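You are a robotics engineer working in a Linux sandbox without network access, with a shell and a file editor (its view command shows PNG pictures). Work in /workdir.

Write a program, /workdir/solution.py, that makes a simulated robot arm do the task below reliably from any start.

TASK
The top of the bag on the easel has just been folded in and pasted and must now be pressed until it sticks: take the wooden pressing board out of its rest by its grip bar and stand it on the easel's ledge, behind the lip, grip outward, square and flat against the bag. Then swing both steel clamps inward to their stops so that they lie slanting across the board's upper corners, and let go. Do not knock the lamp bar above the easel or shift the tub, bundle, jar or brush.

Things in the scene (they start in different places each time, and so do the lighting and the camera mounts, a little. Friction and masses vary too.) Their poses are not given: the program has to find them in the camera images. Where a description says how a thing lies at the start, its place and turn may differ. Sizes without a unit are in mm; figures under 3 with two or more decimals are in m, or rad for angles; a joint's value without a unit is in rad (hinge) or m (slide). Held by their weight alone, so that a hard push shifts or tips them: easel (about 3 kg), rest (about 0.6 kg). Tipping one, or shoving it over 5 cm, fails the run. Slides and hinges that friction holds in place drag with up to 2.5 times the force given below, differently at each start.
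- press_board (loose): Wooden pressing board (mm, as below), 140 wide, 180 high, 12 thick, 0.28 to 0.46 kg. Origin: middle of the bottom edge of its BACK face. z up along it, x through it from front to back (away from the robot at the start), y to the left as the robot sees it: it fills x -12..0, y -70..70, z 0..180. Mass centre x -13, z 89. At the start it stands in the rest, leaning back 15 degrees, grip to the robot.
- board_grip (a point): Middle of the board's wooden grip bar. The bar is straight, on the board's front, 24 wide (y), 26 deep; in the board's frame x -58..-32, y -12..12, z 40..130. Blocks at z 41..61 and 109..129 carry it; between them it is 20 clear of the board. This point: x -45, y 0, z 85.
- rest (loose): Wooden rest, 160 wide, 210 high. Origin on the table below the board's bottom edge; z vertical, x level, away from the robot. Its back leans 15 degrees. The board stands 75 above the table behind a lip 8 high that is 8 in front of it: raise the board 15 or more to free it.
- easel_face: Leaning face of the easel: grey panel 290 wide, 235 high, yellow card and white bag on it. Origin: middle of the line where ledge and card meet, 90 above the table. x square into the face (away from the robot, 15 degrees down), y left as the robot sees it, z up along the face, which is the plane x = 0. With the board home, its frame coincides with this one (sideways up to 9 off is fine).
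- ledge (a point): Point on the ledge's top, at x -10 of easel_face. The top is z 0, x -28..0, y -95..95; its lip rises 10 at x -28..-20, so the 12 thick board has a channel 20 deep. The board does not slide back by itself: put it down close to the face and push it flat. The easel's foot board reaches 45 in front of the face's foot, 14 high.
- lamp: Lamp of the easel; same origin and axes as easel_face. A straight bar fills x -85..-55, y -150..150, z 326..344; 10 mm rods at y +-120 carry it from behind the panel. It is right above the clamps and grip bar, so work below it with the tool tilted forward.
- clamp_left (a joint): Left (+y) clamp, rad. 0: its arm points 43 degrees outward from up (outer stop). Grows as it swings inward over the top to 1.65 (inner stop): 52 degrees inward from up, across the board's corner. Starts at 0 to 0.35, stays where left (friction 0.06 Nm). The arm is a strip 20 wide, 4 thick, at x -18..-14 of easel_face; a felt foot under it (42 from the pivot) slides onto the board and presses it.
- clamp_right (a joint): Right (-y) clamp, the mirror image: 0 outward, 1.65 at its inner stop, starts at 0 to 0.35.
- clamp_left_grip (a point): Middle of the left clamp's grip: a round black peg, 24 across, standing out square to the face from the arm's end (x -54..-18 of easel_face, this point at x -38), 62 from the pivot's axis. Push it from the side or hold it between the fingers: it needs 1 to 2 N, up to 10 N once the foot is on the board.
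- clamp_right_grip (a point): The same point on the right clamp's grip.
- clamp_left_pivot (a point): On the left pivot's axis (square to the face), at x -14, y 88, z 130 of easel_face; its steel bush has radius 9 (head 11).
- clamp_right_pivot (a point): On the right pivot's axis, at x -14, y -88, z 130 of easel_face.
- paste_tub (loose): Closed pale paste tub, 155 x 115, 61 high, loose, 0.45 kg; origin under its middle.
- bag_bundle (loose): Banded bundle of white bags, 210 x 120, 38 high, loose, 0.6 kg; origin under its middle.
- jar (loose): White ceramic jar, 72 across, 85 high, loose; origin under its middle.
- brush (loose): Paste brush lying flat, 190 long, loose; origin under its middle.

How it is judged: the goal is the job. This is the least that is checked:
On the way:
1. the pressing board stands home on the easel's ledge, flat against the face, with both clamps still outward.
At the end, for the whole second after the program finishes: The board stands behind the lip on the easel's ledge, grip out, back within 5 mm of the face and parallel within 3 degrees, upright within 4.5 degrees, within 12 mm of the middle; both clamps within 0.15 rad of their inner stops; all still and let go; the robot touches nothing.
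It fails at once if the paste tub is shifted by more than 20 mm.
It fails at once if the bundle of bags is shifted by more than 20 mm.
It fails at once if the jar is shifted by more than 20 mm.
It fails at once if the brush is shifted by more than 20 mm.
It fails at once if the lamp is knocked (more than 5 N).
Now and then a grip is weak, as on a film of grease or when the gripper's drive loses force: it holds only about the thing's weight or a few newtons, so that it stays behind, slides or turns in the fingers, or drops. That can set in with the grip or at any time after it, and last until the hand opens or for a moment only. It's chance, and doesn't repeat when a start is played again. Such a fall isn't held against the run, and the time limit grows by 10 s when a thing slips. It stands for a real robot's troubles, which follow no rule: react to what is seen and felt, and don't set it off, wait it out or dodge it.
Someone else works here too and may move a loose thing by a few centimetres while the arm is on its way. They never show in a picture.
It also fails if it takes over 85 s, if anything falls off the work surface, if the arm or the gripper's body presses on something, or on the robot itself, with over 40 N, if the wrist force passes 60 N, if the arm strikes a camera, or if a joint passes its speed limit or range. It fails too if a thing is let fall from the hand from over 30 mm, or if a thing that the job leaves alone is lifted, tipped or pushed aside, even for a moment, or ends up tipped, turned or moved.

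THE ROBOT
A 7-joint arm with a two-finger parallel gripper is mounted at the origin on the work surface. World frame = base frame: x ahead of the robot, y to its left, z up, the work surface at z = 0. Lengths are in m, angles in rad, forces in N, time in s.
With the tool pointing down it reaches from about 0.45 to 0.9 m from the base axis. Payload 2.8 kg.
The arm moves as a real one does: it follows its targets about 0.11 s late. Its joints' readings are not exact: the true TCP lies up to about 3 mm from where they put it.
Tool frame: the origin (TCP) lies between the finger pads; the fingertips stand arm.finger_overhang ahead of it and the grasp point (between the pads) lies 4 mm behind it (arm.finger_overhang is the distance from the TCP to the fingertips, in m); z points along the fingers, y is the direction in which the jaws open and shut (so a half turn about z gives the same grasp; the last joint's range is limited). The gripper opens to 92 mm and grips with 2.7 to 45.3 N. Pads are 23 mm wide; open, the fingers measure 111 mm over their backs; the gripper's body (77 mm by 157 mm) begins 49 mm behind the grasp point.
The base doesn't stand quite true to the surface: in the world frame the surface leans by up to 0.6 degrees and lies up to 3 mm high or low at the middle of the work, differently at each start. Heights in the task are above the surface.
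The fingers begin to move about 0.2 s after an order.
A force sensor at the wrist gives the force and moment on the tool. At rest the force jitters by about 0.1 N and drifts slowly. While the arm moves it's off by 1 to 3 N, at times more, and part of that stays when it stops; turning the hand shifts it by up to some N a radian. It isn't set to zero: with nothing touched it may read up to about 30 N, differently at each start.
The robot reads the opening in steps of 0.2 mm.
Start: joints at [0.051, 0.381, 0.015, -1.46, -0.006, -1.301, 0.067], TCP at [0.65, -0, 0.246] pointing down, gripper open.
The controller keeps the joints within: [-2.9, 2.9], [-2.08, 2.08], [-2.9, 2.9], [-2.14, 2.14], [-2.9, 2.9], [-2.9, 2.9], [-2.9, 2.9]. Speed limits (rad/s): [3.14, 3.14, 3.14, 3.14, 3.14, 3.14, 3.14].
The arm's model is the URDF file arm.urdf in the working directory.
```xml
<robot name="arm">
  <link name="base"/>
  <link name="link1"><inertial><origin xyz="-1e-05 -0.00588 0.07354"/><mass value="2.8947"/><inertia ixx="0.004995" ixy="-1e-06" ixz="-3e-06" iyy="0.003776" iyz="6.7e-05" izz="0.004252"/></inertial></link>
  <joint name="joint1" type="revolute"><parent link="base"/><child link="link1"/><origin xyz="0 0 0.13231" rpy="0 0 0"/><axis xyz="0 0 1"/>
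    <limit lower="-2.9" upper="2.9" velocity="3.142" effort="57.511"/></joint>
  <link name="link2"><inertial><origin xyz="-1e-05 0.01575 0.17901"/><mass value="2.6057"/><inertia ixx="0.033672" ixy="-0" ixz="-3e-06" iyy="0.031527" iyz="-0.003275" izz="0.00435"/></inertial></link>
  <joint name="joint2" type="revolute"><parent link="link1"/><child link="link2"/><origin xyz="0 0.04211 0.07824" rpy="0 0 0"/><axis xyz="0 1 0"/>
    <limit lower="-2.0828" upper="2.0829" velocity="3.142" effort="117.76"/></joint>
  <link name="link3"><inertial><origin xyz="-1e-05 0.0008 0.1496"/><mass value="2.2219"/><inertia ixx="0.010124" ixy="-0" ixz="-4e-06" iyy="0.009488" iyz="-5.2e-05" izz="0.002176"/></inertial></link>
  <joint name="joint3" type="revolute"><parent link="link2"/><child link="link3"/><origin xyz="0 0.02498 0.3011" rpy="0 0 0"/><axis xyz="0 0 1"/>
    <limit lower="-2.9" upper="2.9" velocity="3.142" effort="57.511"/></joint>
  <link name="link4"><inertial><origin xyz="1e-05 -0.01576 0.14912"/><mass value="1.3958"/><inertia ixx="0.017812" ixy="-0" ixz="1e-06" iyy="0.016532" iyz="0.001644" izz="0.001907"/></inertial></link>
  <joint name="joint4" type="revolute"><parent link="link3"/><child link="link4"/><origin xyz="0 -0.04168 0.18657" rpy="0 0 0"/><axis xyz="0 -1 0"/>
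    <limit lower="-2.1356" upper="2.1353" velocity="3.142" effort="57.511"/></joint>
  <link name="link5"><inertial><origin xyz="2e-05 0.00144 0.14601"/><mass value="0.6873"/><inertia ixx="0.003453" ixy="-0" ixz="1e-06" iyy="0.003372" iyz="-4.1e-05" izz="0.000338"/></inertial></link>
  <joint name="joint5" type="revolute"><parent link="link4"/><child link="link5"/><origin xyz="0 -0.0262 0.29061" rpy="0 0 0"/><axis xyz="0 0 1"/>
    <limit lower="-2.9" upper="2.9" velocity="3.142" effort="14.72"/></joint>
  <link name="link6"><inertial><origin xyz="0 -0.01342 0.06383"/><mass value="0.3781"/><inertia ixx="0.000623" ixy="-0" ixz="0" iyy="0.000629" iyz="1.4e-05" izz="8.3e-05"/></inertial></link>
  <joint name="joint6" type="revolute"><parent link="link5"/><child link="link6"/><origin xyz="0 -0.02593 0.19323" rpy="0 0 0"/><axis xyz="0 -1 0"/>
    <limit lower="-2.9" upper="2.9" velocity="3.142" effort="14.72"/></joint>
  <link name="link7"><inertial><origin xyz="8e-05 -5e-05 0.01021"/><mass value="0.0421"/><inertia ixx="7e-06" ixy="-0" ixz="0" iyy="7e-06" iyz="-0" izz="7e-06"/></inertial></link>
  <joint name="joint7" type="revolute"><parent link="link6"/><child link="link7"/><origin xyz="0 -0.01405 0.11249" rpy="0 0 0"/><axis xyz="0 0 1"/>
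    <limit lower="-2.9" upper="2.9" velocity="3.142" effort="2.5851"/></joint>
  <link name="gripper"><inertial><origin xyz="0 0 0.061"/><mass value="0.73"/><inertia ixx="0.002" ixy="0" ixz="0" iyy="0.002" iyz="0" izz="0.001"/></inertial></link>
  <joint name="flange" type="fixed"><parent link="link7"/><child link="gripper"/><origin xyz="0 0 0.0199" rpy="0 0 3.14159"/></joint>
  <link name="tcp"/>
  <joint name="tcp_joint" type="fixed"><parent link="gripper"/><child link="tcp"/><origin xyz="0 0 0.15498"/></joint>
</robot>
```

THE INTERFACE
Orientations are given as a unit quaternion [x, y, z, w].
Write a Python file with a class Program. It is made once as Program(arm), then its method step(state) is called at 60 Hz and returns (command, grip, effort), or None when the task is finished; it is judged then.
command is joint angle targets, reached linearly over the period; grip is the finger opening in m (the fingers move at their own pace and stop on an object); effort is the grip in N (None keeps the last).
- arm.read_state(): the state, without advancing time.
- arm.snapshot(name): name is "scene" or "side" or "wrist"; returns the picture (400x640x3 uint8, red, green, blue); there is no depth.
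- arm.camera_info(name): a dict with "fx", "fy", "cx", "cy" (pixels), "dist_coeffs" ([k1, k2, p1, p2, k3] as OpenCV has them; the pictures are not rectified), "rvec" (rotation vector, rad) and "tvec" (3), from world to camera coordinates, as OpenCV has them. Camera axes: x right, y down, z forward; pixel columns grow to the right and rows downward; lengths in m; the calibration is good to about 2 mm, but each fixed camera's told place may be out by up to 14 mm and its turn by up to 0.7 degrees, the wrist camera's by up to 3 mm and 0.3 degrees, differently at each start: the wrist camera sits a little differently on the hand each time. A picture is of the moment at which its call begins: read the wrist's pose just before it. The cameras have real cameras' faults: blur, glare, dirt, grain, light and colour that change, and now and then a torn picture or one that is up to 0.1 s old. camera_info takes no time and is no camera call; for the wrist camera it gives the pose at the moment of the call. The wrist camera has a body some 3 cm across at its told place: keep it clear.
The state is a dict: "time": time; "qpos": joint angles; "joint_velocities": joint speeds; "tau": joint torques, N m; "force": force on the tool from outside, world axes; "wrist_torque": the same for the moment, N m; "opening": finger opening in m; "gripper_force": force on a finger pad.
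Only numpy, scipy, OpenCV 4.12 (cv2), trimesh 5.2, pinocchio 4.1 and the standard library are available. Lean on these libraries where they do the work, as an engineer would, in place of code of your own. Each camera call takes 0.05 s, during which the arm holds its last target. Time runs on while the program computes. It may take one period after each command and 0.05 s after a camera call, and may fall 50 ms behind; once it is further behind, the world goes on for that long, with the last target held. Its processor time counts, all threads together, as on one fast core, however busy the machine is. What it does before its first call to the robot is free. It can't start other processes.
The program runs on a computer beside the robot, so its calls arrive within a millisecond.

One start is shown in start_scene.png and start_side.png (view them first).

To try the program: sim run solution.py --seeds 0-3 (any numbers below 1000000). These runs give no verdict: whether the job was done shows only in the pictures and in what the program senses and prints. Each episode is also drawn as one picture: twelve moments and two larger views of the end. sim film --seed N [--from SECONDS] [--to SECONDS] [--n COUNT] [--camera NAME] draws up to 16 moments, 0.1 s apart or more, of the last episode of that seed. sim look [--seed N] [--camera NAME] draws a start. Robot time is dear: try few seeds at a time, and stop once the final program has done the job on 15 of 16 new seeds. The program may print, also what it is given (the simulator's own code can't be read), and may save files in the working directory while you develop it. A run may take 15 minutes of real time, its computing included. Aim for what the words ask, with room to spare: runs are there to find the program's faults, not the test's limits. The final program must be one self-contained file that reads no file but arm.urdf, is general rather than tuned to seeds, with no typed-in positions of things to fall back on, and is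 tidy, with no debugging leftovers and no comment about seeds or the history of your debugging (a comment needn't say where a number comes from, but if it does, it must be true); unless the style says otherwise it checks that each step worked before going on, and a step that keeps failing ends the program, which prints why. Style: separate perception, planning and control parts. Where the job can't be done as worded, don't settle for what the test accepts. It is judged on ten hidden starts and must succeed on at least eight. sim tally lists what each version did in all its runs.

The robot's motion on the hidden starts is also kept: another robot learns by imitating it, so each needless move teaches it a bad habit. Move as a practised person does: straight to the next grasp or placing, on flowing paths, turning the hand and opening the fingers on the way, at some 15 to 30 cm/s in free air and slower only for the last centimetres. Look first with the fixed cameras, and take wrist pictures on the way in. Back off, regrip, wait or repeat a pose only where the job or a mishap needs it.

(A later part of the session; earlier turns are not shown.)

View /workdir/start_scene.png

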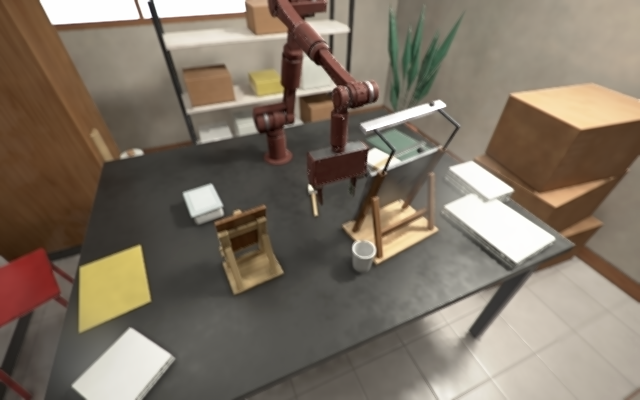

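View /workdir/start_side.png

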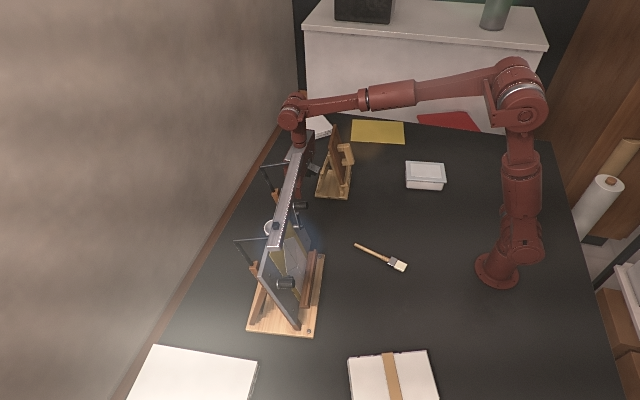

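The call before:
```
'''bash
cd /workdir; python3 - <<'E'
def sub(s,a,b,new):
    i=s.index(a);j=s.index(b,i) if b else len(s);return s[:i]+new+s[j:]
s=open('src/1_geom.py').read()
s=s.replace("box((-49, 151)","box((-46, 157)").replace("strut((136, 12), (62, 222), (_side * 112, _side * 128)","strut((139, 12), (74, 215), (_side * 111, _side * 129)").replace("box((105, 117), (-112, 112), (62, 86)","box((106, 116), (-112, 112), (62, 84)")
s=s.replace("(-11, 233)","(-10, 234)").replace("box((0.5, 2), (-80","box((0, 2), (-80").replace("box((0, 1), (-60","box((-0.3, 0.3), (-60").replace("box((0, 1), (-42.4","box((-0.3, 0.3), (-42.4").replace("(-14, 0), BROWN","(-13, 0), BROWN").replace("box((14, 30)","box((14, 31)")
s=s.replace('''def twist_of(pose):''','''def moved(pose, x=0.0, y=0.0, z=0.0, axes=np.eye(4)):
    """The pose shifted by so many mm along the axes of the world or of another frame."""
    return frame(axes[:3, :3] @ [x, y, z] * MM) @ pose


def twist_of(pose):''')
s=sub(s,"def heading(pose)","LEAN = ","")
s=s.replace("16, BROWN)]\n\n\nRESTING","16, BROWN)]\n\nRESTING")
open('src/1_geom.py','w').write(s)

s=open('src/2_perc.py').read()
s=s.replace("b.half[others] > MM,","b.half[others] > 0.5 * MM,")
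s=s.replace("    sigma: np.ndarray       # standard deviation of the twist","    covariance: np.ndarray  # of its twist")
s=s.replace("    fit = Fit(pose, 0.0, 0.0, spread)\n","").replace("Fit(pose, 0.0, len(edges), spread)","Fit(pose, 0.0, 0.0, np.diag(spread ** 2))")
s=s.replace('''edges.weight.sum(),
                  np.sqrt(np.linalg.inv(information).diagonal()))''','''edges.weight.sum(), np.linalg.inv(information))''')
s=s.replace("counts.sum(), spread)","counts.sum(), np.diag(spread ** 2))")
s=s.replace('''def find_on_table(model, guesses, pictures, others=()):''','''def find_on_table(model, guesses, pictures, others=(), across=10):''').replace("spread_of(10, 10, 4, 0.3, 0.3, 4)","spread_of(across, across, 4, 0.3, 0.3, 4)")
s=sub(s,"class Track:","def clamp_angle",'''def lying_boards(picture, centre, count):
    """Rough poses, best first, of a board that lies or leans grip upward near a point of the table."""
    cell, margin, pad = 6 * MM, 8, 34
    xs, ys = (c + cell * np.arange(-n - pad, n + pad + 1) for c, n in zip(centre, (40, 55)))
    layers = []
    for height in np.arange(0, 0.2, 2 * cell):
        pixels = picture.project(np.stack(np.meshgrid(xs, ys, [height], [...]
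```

```text
1987.68
2 0.5 [551.  243.6   4.5  -0.2   0.2  -8.1] 1 0.62/191 0.65/191 0.62/190 |  42ms
3 rest [ 570.4 -161.9    0.     0.    -0.     0.9] 0 0.67/160 0.50/13 0.69/158 0.51/13
4 rest [ 563.4 -163.2    0.8   -0.     0.1    1.9] 1 0.68/202 0.76/67 0.67/204 0.77/67
5 rest [ 563.4 -162.3   -1.3   -0.1    0.2    2. ] 2 0.72/127 0.86/103
6 rest [ 563.2 -159.8   -0.6   -0.1    0.3    1.6] 3 0.81/170 0.88/148
7 2.8 [548.5 245.7   4.5  -0.2   0.2  -8.5] 2 0.89/61 | 0.90/147 13ms
8 3.3 [548.4 246.    4.   -0.1   0.2  -8.4] 3 0.80/67 | 0.92/158 12ms
9 3.6 [547.1 246.8   1.2  -0.1   0.3  -8.3] 4 0.85/79 | 0.91/157 12ms
10 3.9 [546.6 247.6   0.1  -0.1   0.4  -8. ] 5 0.83/112 | 0.93/154 14ms
11 4.2 [547.6 247.6   0.2  -0.2   0.4  -8. ] 6 0.93/171 | 0.93/145 16ms
12 4.5 [548.6 247.3   0.2  -0.2   0.5  -8.2] 7 0.95/166 | 0.90/138 15ms
13 4.8 [549.8 247.9   2.2  -0.3   0.5  -8.3] 8 0.96/139 | 0.90/149 14ms
14 5.2 [550.3 247.2   1.8  -0.3   0.5  -8.5] 9 0.83/66 | 0.90/138 13ms
15 7.6 [551.5 246.9   1.3  -0.3   0.5  -8.3] 10 0.85/80 | (array([ 0.5,  0.2, -1.5,  0. , -0.1,  0.1]), '0.83/139', None, None) 16ms
16 7.9 [551.7 246.8   1.3  -0.3   0.5  -8.3] 11 0.85/94 | (array([ 0.4,  0.2, -1.6, -0.1,  0. , -0.1]), '0.81/153', None, None) 19ms
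17 8.2 [551.7 246.7   1.5  -0.4   0.6  -8.5] 12 0.85/98 | (array([-0.8,  4.6, -3.3, -0.1, -0.7, -0.7]), '0.67/116 0.67/115', 0.18000000000000002, None) 26ms
18 8.5 [552.2 246.7   0.5  -0.4   0.6  -8.3] 13 0.94/157 | (array([-0.8,  5.7,  1.2, -0.4, -0.5, -0.4]), '0.76/102 0.79/105', None, None) 28ms
19 11.2 [551.8 246.4  -0.1  -0.4   0.5  -8.5] 14 0.83/137 | (array([ 1.4,  5.3, -2.6, -0.5,  0.1,  0.3]), '0.92/77', 1.6400000000000003, None) 17ms
20 11.5 [551.7 246.2  -0.   -0.4   0.5  -8.5] 15 0.92/132 | (array([-0.9,  4.8,  7.9, -1.4, -2.4, -0.8]), '0.66/83 0.78/84', 1.6400000000000003, None) 25ms
21 11.8 [545.2 237.4   0.3  -0.4   0.5  -5.4] 1 0.85/196 | (array([ 1.7,  6.9, -1.8,  0.2, -0.4,  0.2]), '0.85/87', 1.6600000000000001, -0.01999999999999999) 20ms
22 12.1 [544.4 237.    0.   -0.5   0.5  -5. ] 2 0.81/200 | (array([ 0.7,  7. , -1.3, -0. ,  0.3,  0.6]), '0.75/54 0.77/49', None, 0.04000000000000001) 28ms
23 16.1 [546.8 241.6   0.2  -0.4   0.5  -5.2] 3 0.82/151 | (array([ 1.3,  7.2, -2.3,  0.3, -0.6,  0.2]), '0.77/100 0.71/56', None, 1.6600000000000001) 28ms
2425.82
2 0.5 [ 587.7 -234.5   -0.7    0.2   -0.     7.5] 1 0.53/201 0.76/184 0.75/186 |  41ms
3 rest [590.  113.9  -2.1   0.1  -0.1  -9.3] 1 0.65/166 0.88/70
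4 rest [592.  112.7  -2.9   0.1  -0.1  -9.1] 2 0.71/149 0.94/98
5 rest [593.1 112.3  -2.4   0.1  -0.2  -9.1] 3 0.88/165 0.93/145
6 2.7 [ 588.7 -235.    -0.6    0.2   -0.     7.4] 2 0.95/28 | 0.87/151 10ms
7 3.0 [ 589.  -235.1   -0.8    0.2   -0.     7.4] 3 0.87/32 | 0.88/151 10ms
8 3.7 [ 588.6 -234.8   -0.5    0.2   -0.     7.4] 4 0.94/66 | 0.87/155 10ms
9 4.4 [ 588.1 -234.9   -0.4    0.1   -0.     7.3] 5 0.93/68 | 0.85/135 11ms
10 5.1 [ 587.7 -234.2   -0.9    0.1    0.     7.5] 6 0.74/48 0.74/48 0.74/48 | 0.93/144 33ms
11 5.5 [ 588.1 -233.9   -1.7    0.2    0.     7.5] 7 0.93/67 | 0.83/117 13ms
12 7.3 [ 604.3 -242.3   -1.6    0.2    0.1    7.6] 1 0.76/70 0.77/72 0.74/77 | (array([ 0.8,  7.4, -3.7, -0.1, -0.5,  0.1]), '0.82/137', None, None) 34ms
13 11.3 [ 603.4 -243.2   -3.1    0.1    0.1    7.5] 2 0.77/143 0.83/133 | (array([-3.9,  6.2,  6.7, -1.3, -1.7, -1.4]), '0.66/83 0.69/87', None, None) 40ms
14 15.5 [ 602.8 -242.9   -3.7    0.1    0.     7.3] 3 0.79/172 | (array([ 3.2,  7.1, -1.8, -0.2, -0.6,  0.1]), '0.82/82', None, None) 18ms
15 16.8 [ 600.3 -242.    -3.6    0.     0.1    6.6] 4 0.85/178 | (array([ 0.4,  8.5, -1.9,  0.1, -0.2,  0.3]), '0.79/99', None, None) 17ms
2425.08
2 0.5 [ 601.3 -229.8    0.4    0.1   -0.1    1.8] 1 0.77/184 0.79/182 0.78/183 |  43ms
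3 rest [597.8 128.7  -1.3   0.   -0.1  -9.5] 1 0.67/185 0.83/83
4 rest [598.4 129.   -1.7   0.   -0.   -9.2] 2 0.65/149 0.90/99
5 rest [599.6 130.9  -1.4   0.1  -0.3  -9.3] 3 0.89/167 0.89/143
6 2.8 [ 601.3 -229.8    0.4    0.1   -0.1    1.8] 1 0.97/21 0.93/24 0.89/23 | 0.85/151 21ms
7 3.1 [ 602.5 -230.5    0.1    0.1   -0.2    2.2] 2 0.78/26 0.80/28 | 0.85/150 16ms
8 3.7 [ 601.9 -230.2    0.8    0.1   -0.1    2.1] 3 0.98/69 | 0.88/148 12ms
9 4.3 [ 588.  -214.4   -0.6    0.2   -0.1    2.2] 1 0.96/88 | 0.80/124 15ms
10 5.0 [ 588.  -210.3   -0.2    0.1   -0.2    2.2] 2 0.89/63 | 0.85/137 13ms
11 5.3 [ 589.1 -210.7   -0.3   -0.    -0.2    2.6] 3 0.92/90 | 0.91/142 16ms
12 6.6 [ 589.1 -210.7   -0.3   -0.    -0.2    2.6] 1 0.27/67 0.43/63 0.36/66 |  26ms
13 10.7 [ 628.6 -206.4   -0.5   -0.1   -0.2    2.9] 1 0.43/108 0.75/154 0.76/154 | (array([ 1.6, -6.4, -2.5, -0.4,  0.4, -0.3]), '0.86/58', -0.1, 0.020000000000000018) 42ms
14 14.3 [ 628.5 -207.3   -0.6   -0.2   -0.2    3. ] 2 0.80/132 | (array([ 2.1, -4.8, -2.5,  0. , -0.1,  0.9]), '0.85/50', 0.16000000000000006, 1.6200000000000003) 14ms
15 15.6 [ 629.6 -206.8   -0.3   -0.2   -0.2    3.2] 3 0.92/168 | (array([ 0.2, -4.8, -3.4,  0.2,  0.5,  0.5]), '0.90/42', 0.10000000000000003, 1.6400000000000003) 17ms
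2425.62
2 0.5 [ 564.5 -233.4    1.4    0.1   -0.    10.1] 1 0.49/180 0.60/181 0.64/180 |  30ms
3 rest [619.3 221.3  -0.3  -0.1  -0.1   0.6] 1 0.71/194 0.75/93 0.68/196 0.74/85
4 rest [619.6 222.1  -3.1  -0.2   0.1   0.9] 2 0.71/166 0.83/112
5 rest [621.2 223.   -2.9  -0.3   0.1   0.9] 3 0.90/163 0.94/147
6 rest [621.3 221.6  -1.5  -0.3   0.2   0.8] 4 0.86/165 0.89/155
7 3.3 [ 564.5 -233.4    1.4    0.1   -0.    10.1] 1 0.00/0 0.00/0 0.00/0 | 0.93/155 8ms
8 3.6 [ 564.5 -233.4    1.4    0.1   -0.    10.1] 1 0.00/0 0.00/0 0.00/0 | 0.93/155 8ms
9 4.4 [ 566.9 -234.3    3.6    0.     0.1   10. ] 2 0.78/58 0.84/58 | 0.96/152 16ms
10 5.2 [ 564.9 -234.3    4.1   -0.1    0.3    9.9] 3 0.97/101 | 0.94/148 11ms
11 6.2 [ 564.5 -232.3    2.8   -0.2    0.4    9.9] 4 0.59/53 0.73/52 0.73/60 | 0.88/144 25ms
12 6.5 [ 562.9 -232.8    2.8   -0.1    0.7   10.2] 5 0.91/108 | 0.88/116 11ms
13 8.1 [ 562.8 -233.3    2.4   -0.2    0.7   10.2] 6 0.79/100 | (array([ 0.8, -2.2, -1.9, -0.3, -1.7,  0.2]), '0.86/135', None, None) 14ms
14 11.4 [ 562.6 -233.3    2.4   -0.2    0.6   10.2] 7 0.87/124 | (array([ 0.4,  8. , -3.1, -0.2,  0.4, -0.1]), '0.91/77', 1.6000000000000003, None) 13ms
15 14.8 [ 562.6 -233.3    2.4   -0.2    0.6   10.2] 1 0.26/140 0.24/186 0.23/170 |  30ms
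16 16.1 [ 562.6 -233.3    2.4   -0.2    0.6   10.2] 1 0.17/165 0.27/156 0.24/154 |  31ms
2423.48
2 0.4 [ 593.1 -243.2   -1.7   -0.1    0.     5.8] 1 0.80/183 |  10ms
3 rest [579.  229.5   0.    0.   -0.   14.9] 0 0.53/209 0.45/80 0.60/222 0.42/80
4 rest [580.1 233.6  -3.3   0.    0.1  12.6] 1 0.73/168 0.82/116
5 rest [581.  232.2  -2.6   0.    0.1  12.4] 2 0.93/171 0.92/151
6 rest [581.1 232.3  -2.6   0.    0.1  12.3] 3 0.86/168 0.89/155
7 3.2 [ 593.1 -243.2   -1.7   -0.1    0.     5.8] 1 0.00/0 0.00/0 0.00/0 | 0.85/155 8ms
8 3.5 [ 593.1 -243.2   -1.7   -0.1    0.     5.8] 1 0.00/0 0.00/0 0.00/0 | 0.87/155 9ms
9 4.3 [ 593.6 -243.3   -1.5   -0.1    0.     5.6] 2 0.77/36 0.78/37 0.78/37 | 0.88/144 22ms
10 5.0 [ 592.1 -243.4   -1.4   -0.1    0.     5.4] 3 0.99/82 | 0.88/130 12ms
11 5.8 [ 592.4 -242.7   -1.3   -0.2    0.2    5.4] 4 0.80/40 | 0.87/150 13ms
12 6.2 [ 591.3 -240.3   -1.9   -0.1    0.4    5.4] 5 0.93/94 | 0.87/126 14ms
13 8.2 [ 591.  -239.4   -1.9   -0.1    0.4    5.4] 6 0.91/101 | (array([-1.3, -2.5, -2.5,  0.3, -0.3,  1.7]), '0.62/134 0.63/133', None, None) 27ms
14 11.8 [ 590.9 -240.3   -2.1   -0.1    0.3    5.2] 7 0.87/136 | (array([-0.5,  3.7,  2.2, -0.6, -1.1, -0.4]), '0.85/75', 1.6200000000000003, None) 16ms
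15 12.1 [ 590.8 -240.6   -2.2   -0.2    0.2    5. ] 8 0.92/134 | (array([-2.7,  6.6,  6.5, -1.3, -1.9, -1.2]), '0.73/76 0.77/82', 1.6000000000000003, None) 23ms
16 13.6 [ 585.3 -282.1   -2.9   -0.     0.2   15.2] 1 0.28/169 0.38/156 0.74/201 | (array([ 1.5,  0.5, -1.6, -0.1, -0.4, -0.3]), '0.74/84 0.68/90', 1.6000000000000003, 0.060000000000000026) 65ms
2443.57
2 0.5 [ 571.  -263.6    1.6    0.    -0.1   -3.4] 1 0.79/134 |  6ms
3 rest [620.1 229.1   3.   -0.1  -0.    6.2] 1 0.55/212 0.66/88 0.51/211 0.64/87
4 rest [624.6 221.3   1.1  -0.2   0.1   6. ] 2 0.71/175 0.79/135
5 rest [626.1 217.6   2.4  -0.2   0.1   5.8] 3 0.89/160 0.90/145
6 rest [626.7 217.7   2.7  -0.2   0.    5.8] 4 0.87/173 0.92/157
7 3.1 [ 571.  -263.6    1.6    0.    -0.1   -3.4] 1 0.00/0 0.00/0 0.00/0 | 0.91/157 9ms
8 3.5 [ 571.  -263.6    1.6    0.    -0.1   -3.4] 1 0.00/0 0.00/0 0.00/0 | 0.88/158 9ms
9 4.2 [ 572.  -264.1    2.     0.    -0.1   -3.6] 2 0.75/34 0.76/41 0.76/34 | 0.85/148 21ms
10 5.0 [ 570.8 -264.     1.7    0.1   -0.1   -3.6] 3 0.98/88 | 0.84/136 11ms
11 5.8 [ 571.5 -261.9    1.5   -0.    -0.1   -3.5] 4 1.00/44 | 0.90/149 11ms
12 6.2 [ 570.6 -260.2    0.7   -0.    -0.1   -3.4] 5 0.97/79 | 0.80/119 11ms
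13 7.8 [ 569.8 -259.8    0.3   -0.    -0.1   -3.4] 6 0.93/101 | (array([ 3. , -0.6, -0.1, -0.2, -1.1, -0.2]), '0.87/140', None, None) 14ms
14 11.5 [ 569.5 -259.8   -0.2    0.    -0.1   -3.5] 7 0.92/131 | (array([ 0.3,  2.9,  1.5, -0.3, -1. , -0.1]), '0.78/78', 1.6200000000000003, None) 13ms
15 11.7 [ 569.4 -260.     0.    -0.    -0.1   -3.7] 8 0.92/131 | (array([-0.5,  5.1,  2.6,  0.1, -1.1,  0.4]), '0.81/81', 1.6600000000000001, None) 14ms
16 13.3 [ 557.1 -299.6   -0.1    0.    -0.1    6.9] 1 0.22/156 0.45/215 0.79/200 | (array([ 1.7,  1.7,  9.2, -2.9, -3.4, -3.2]), '0.62/90 0.78/88', 1.6200000000000003, None) 50ms
```

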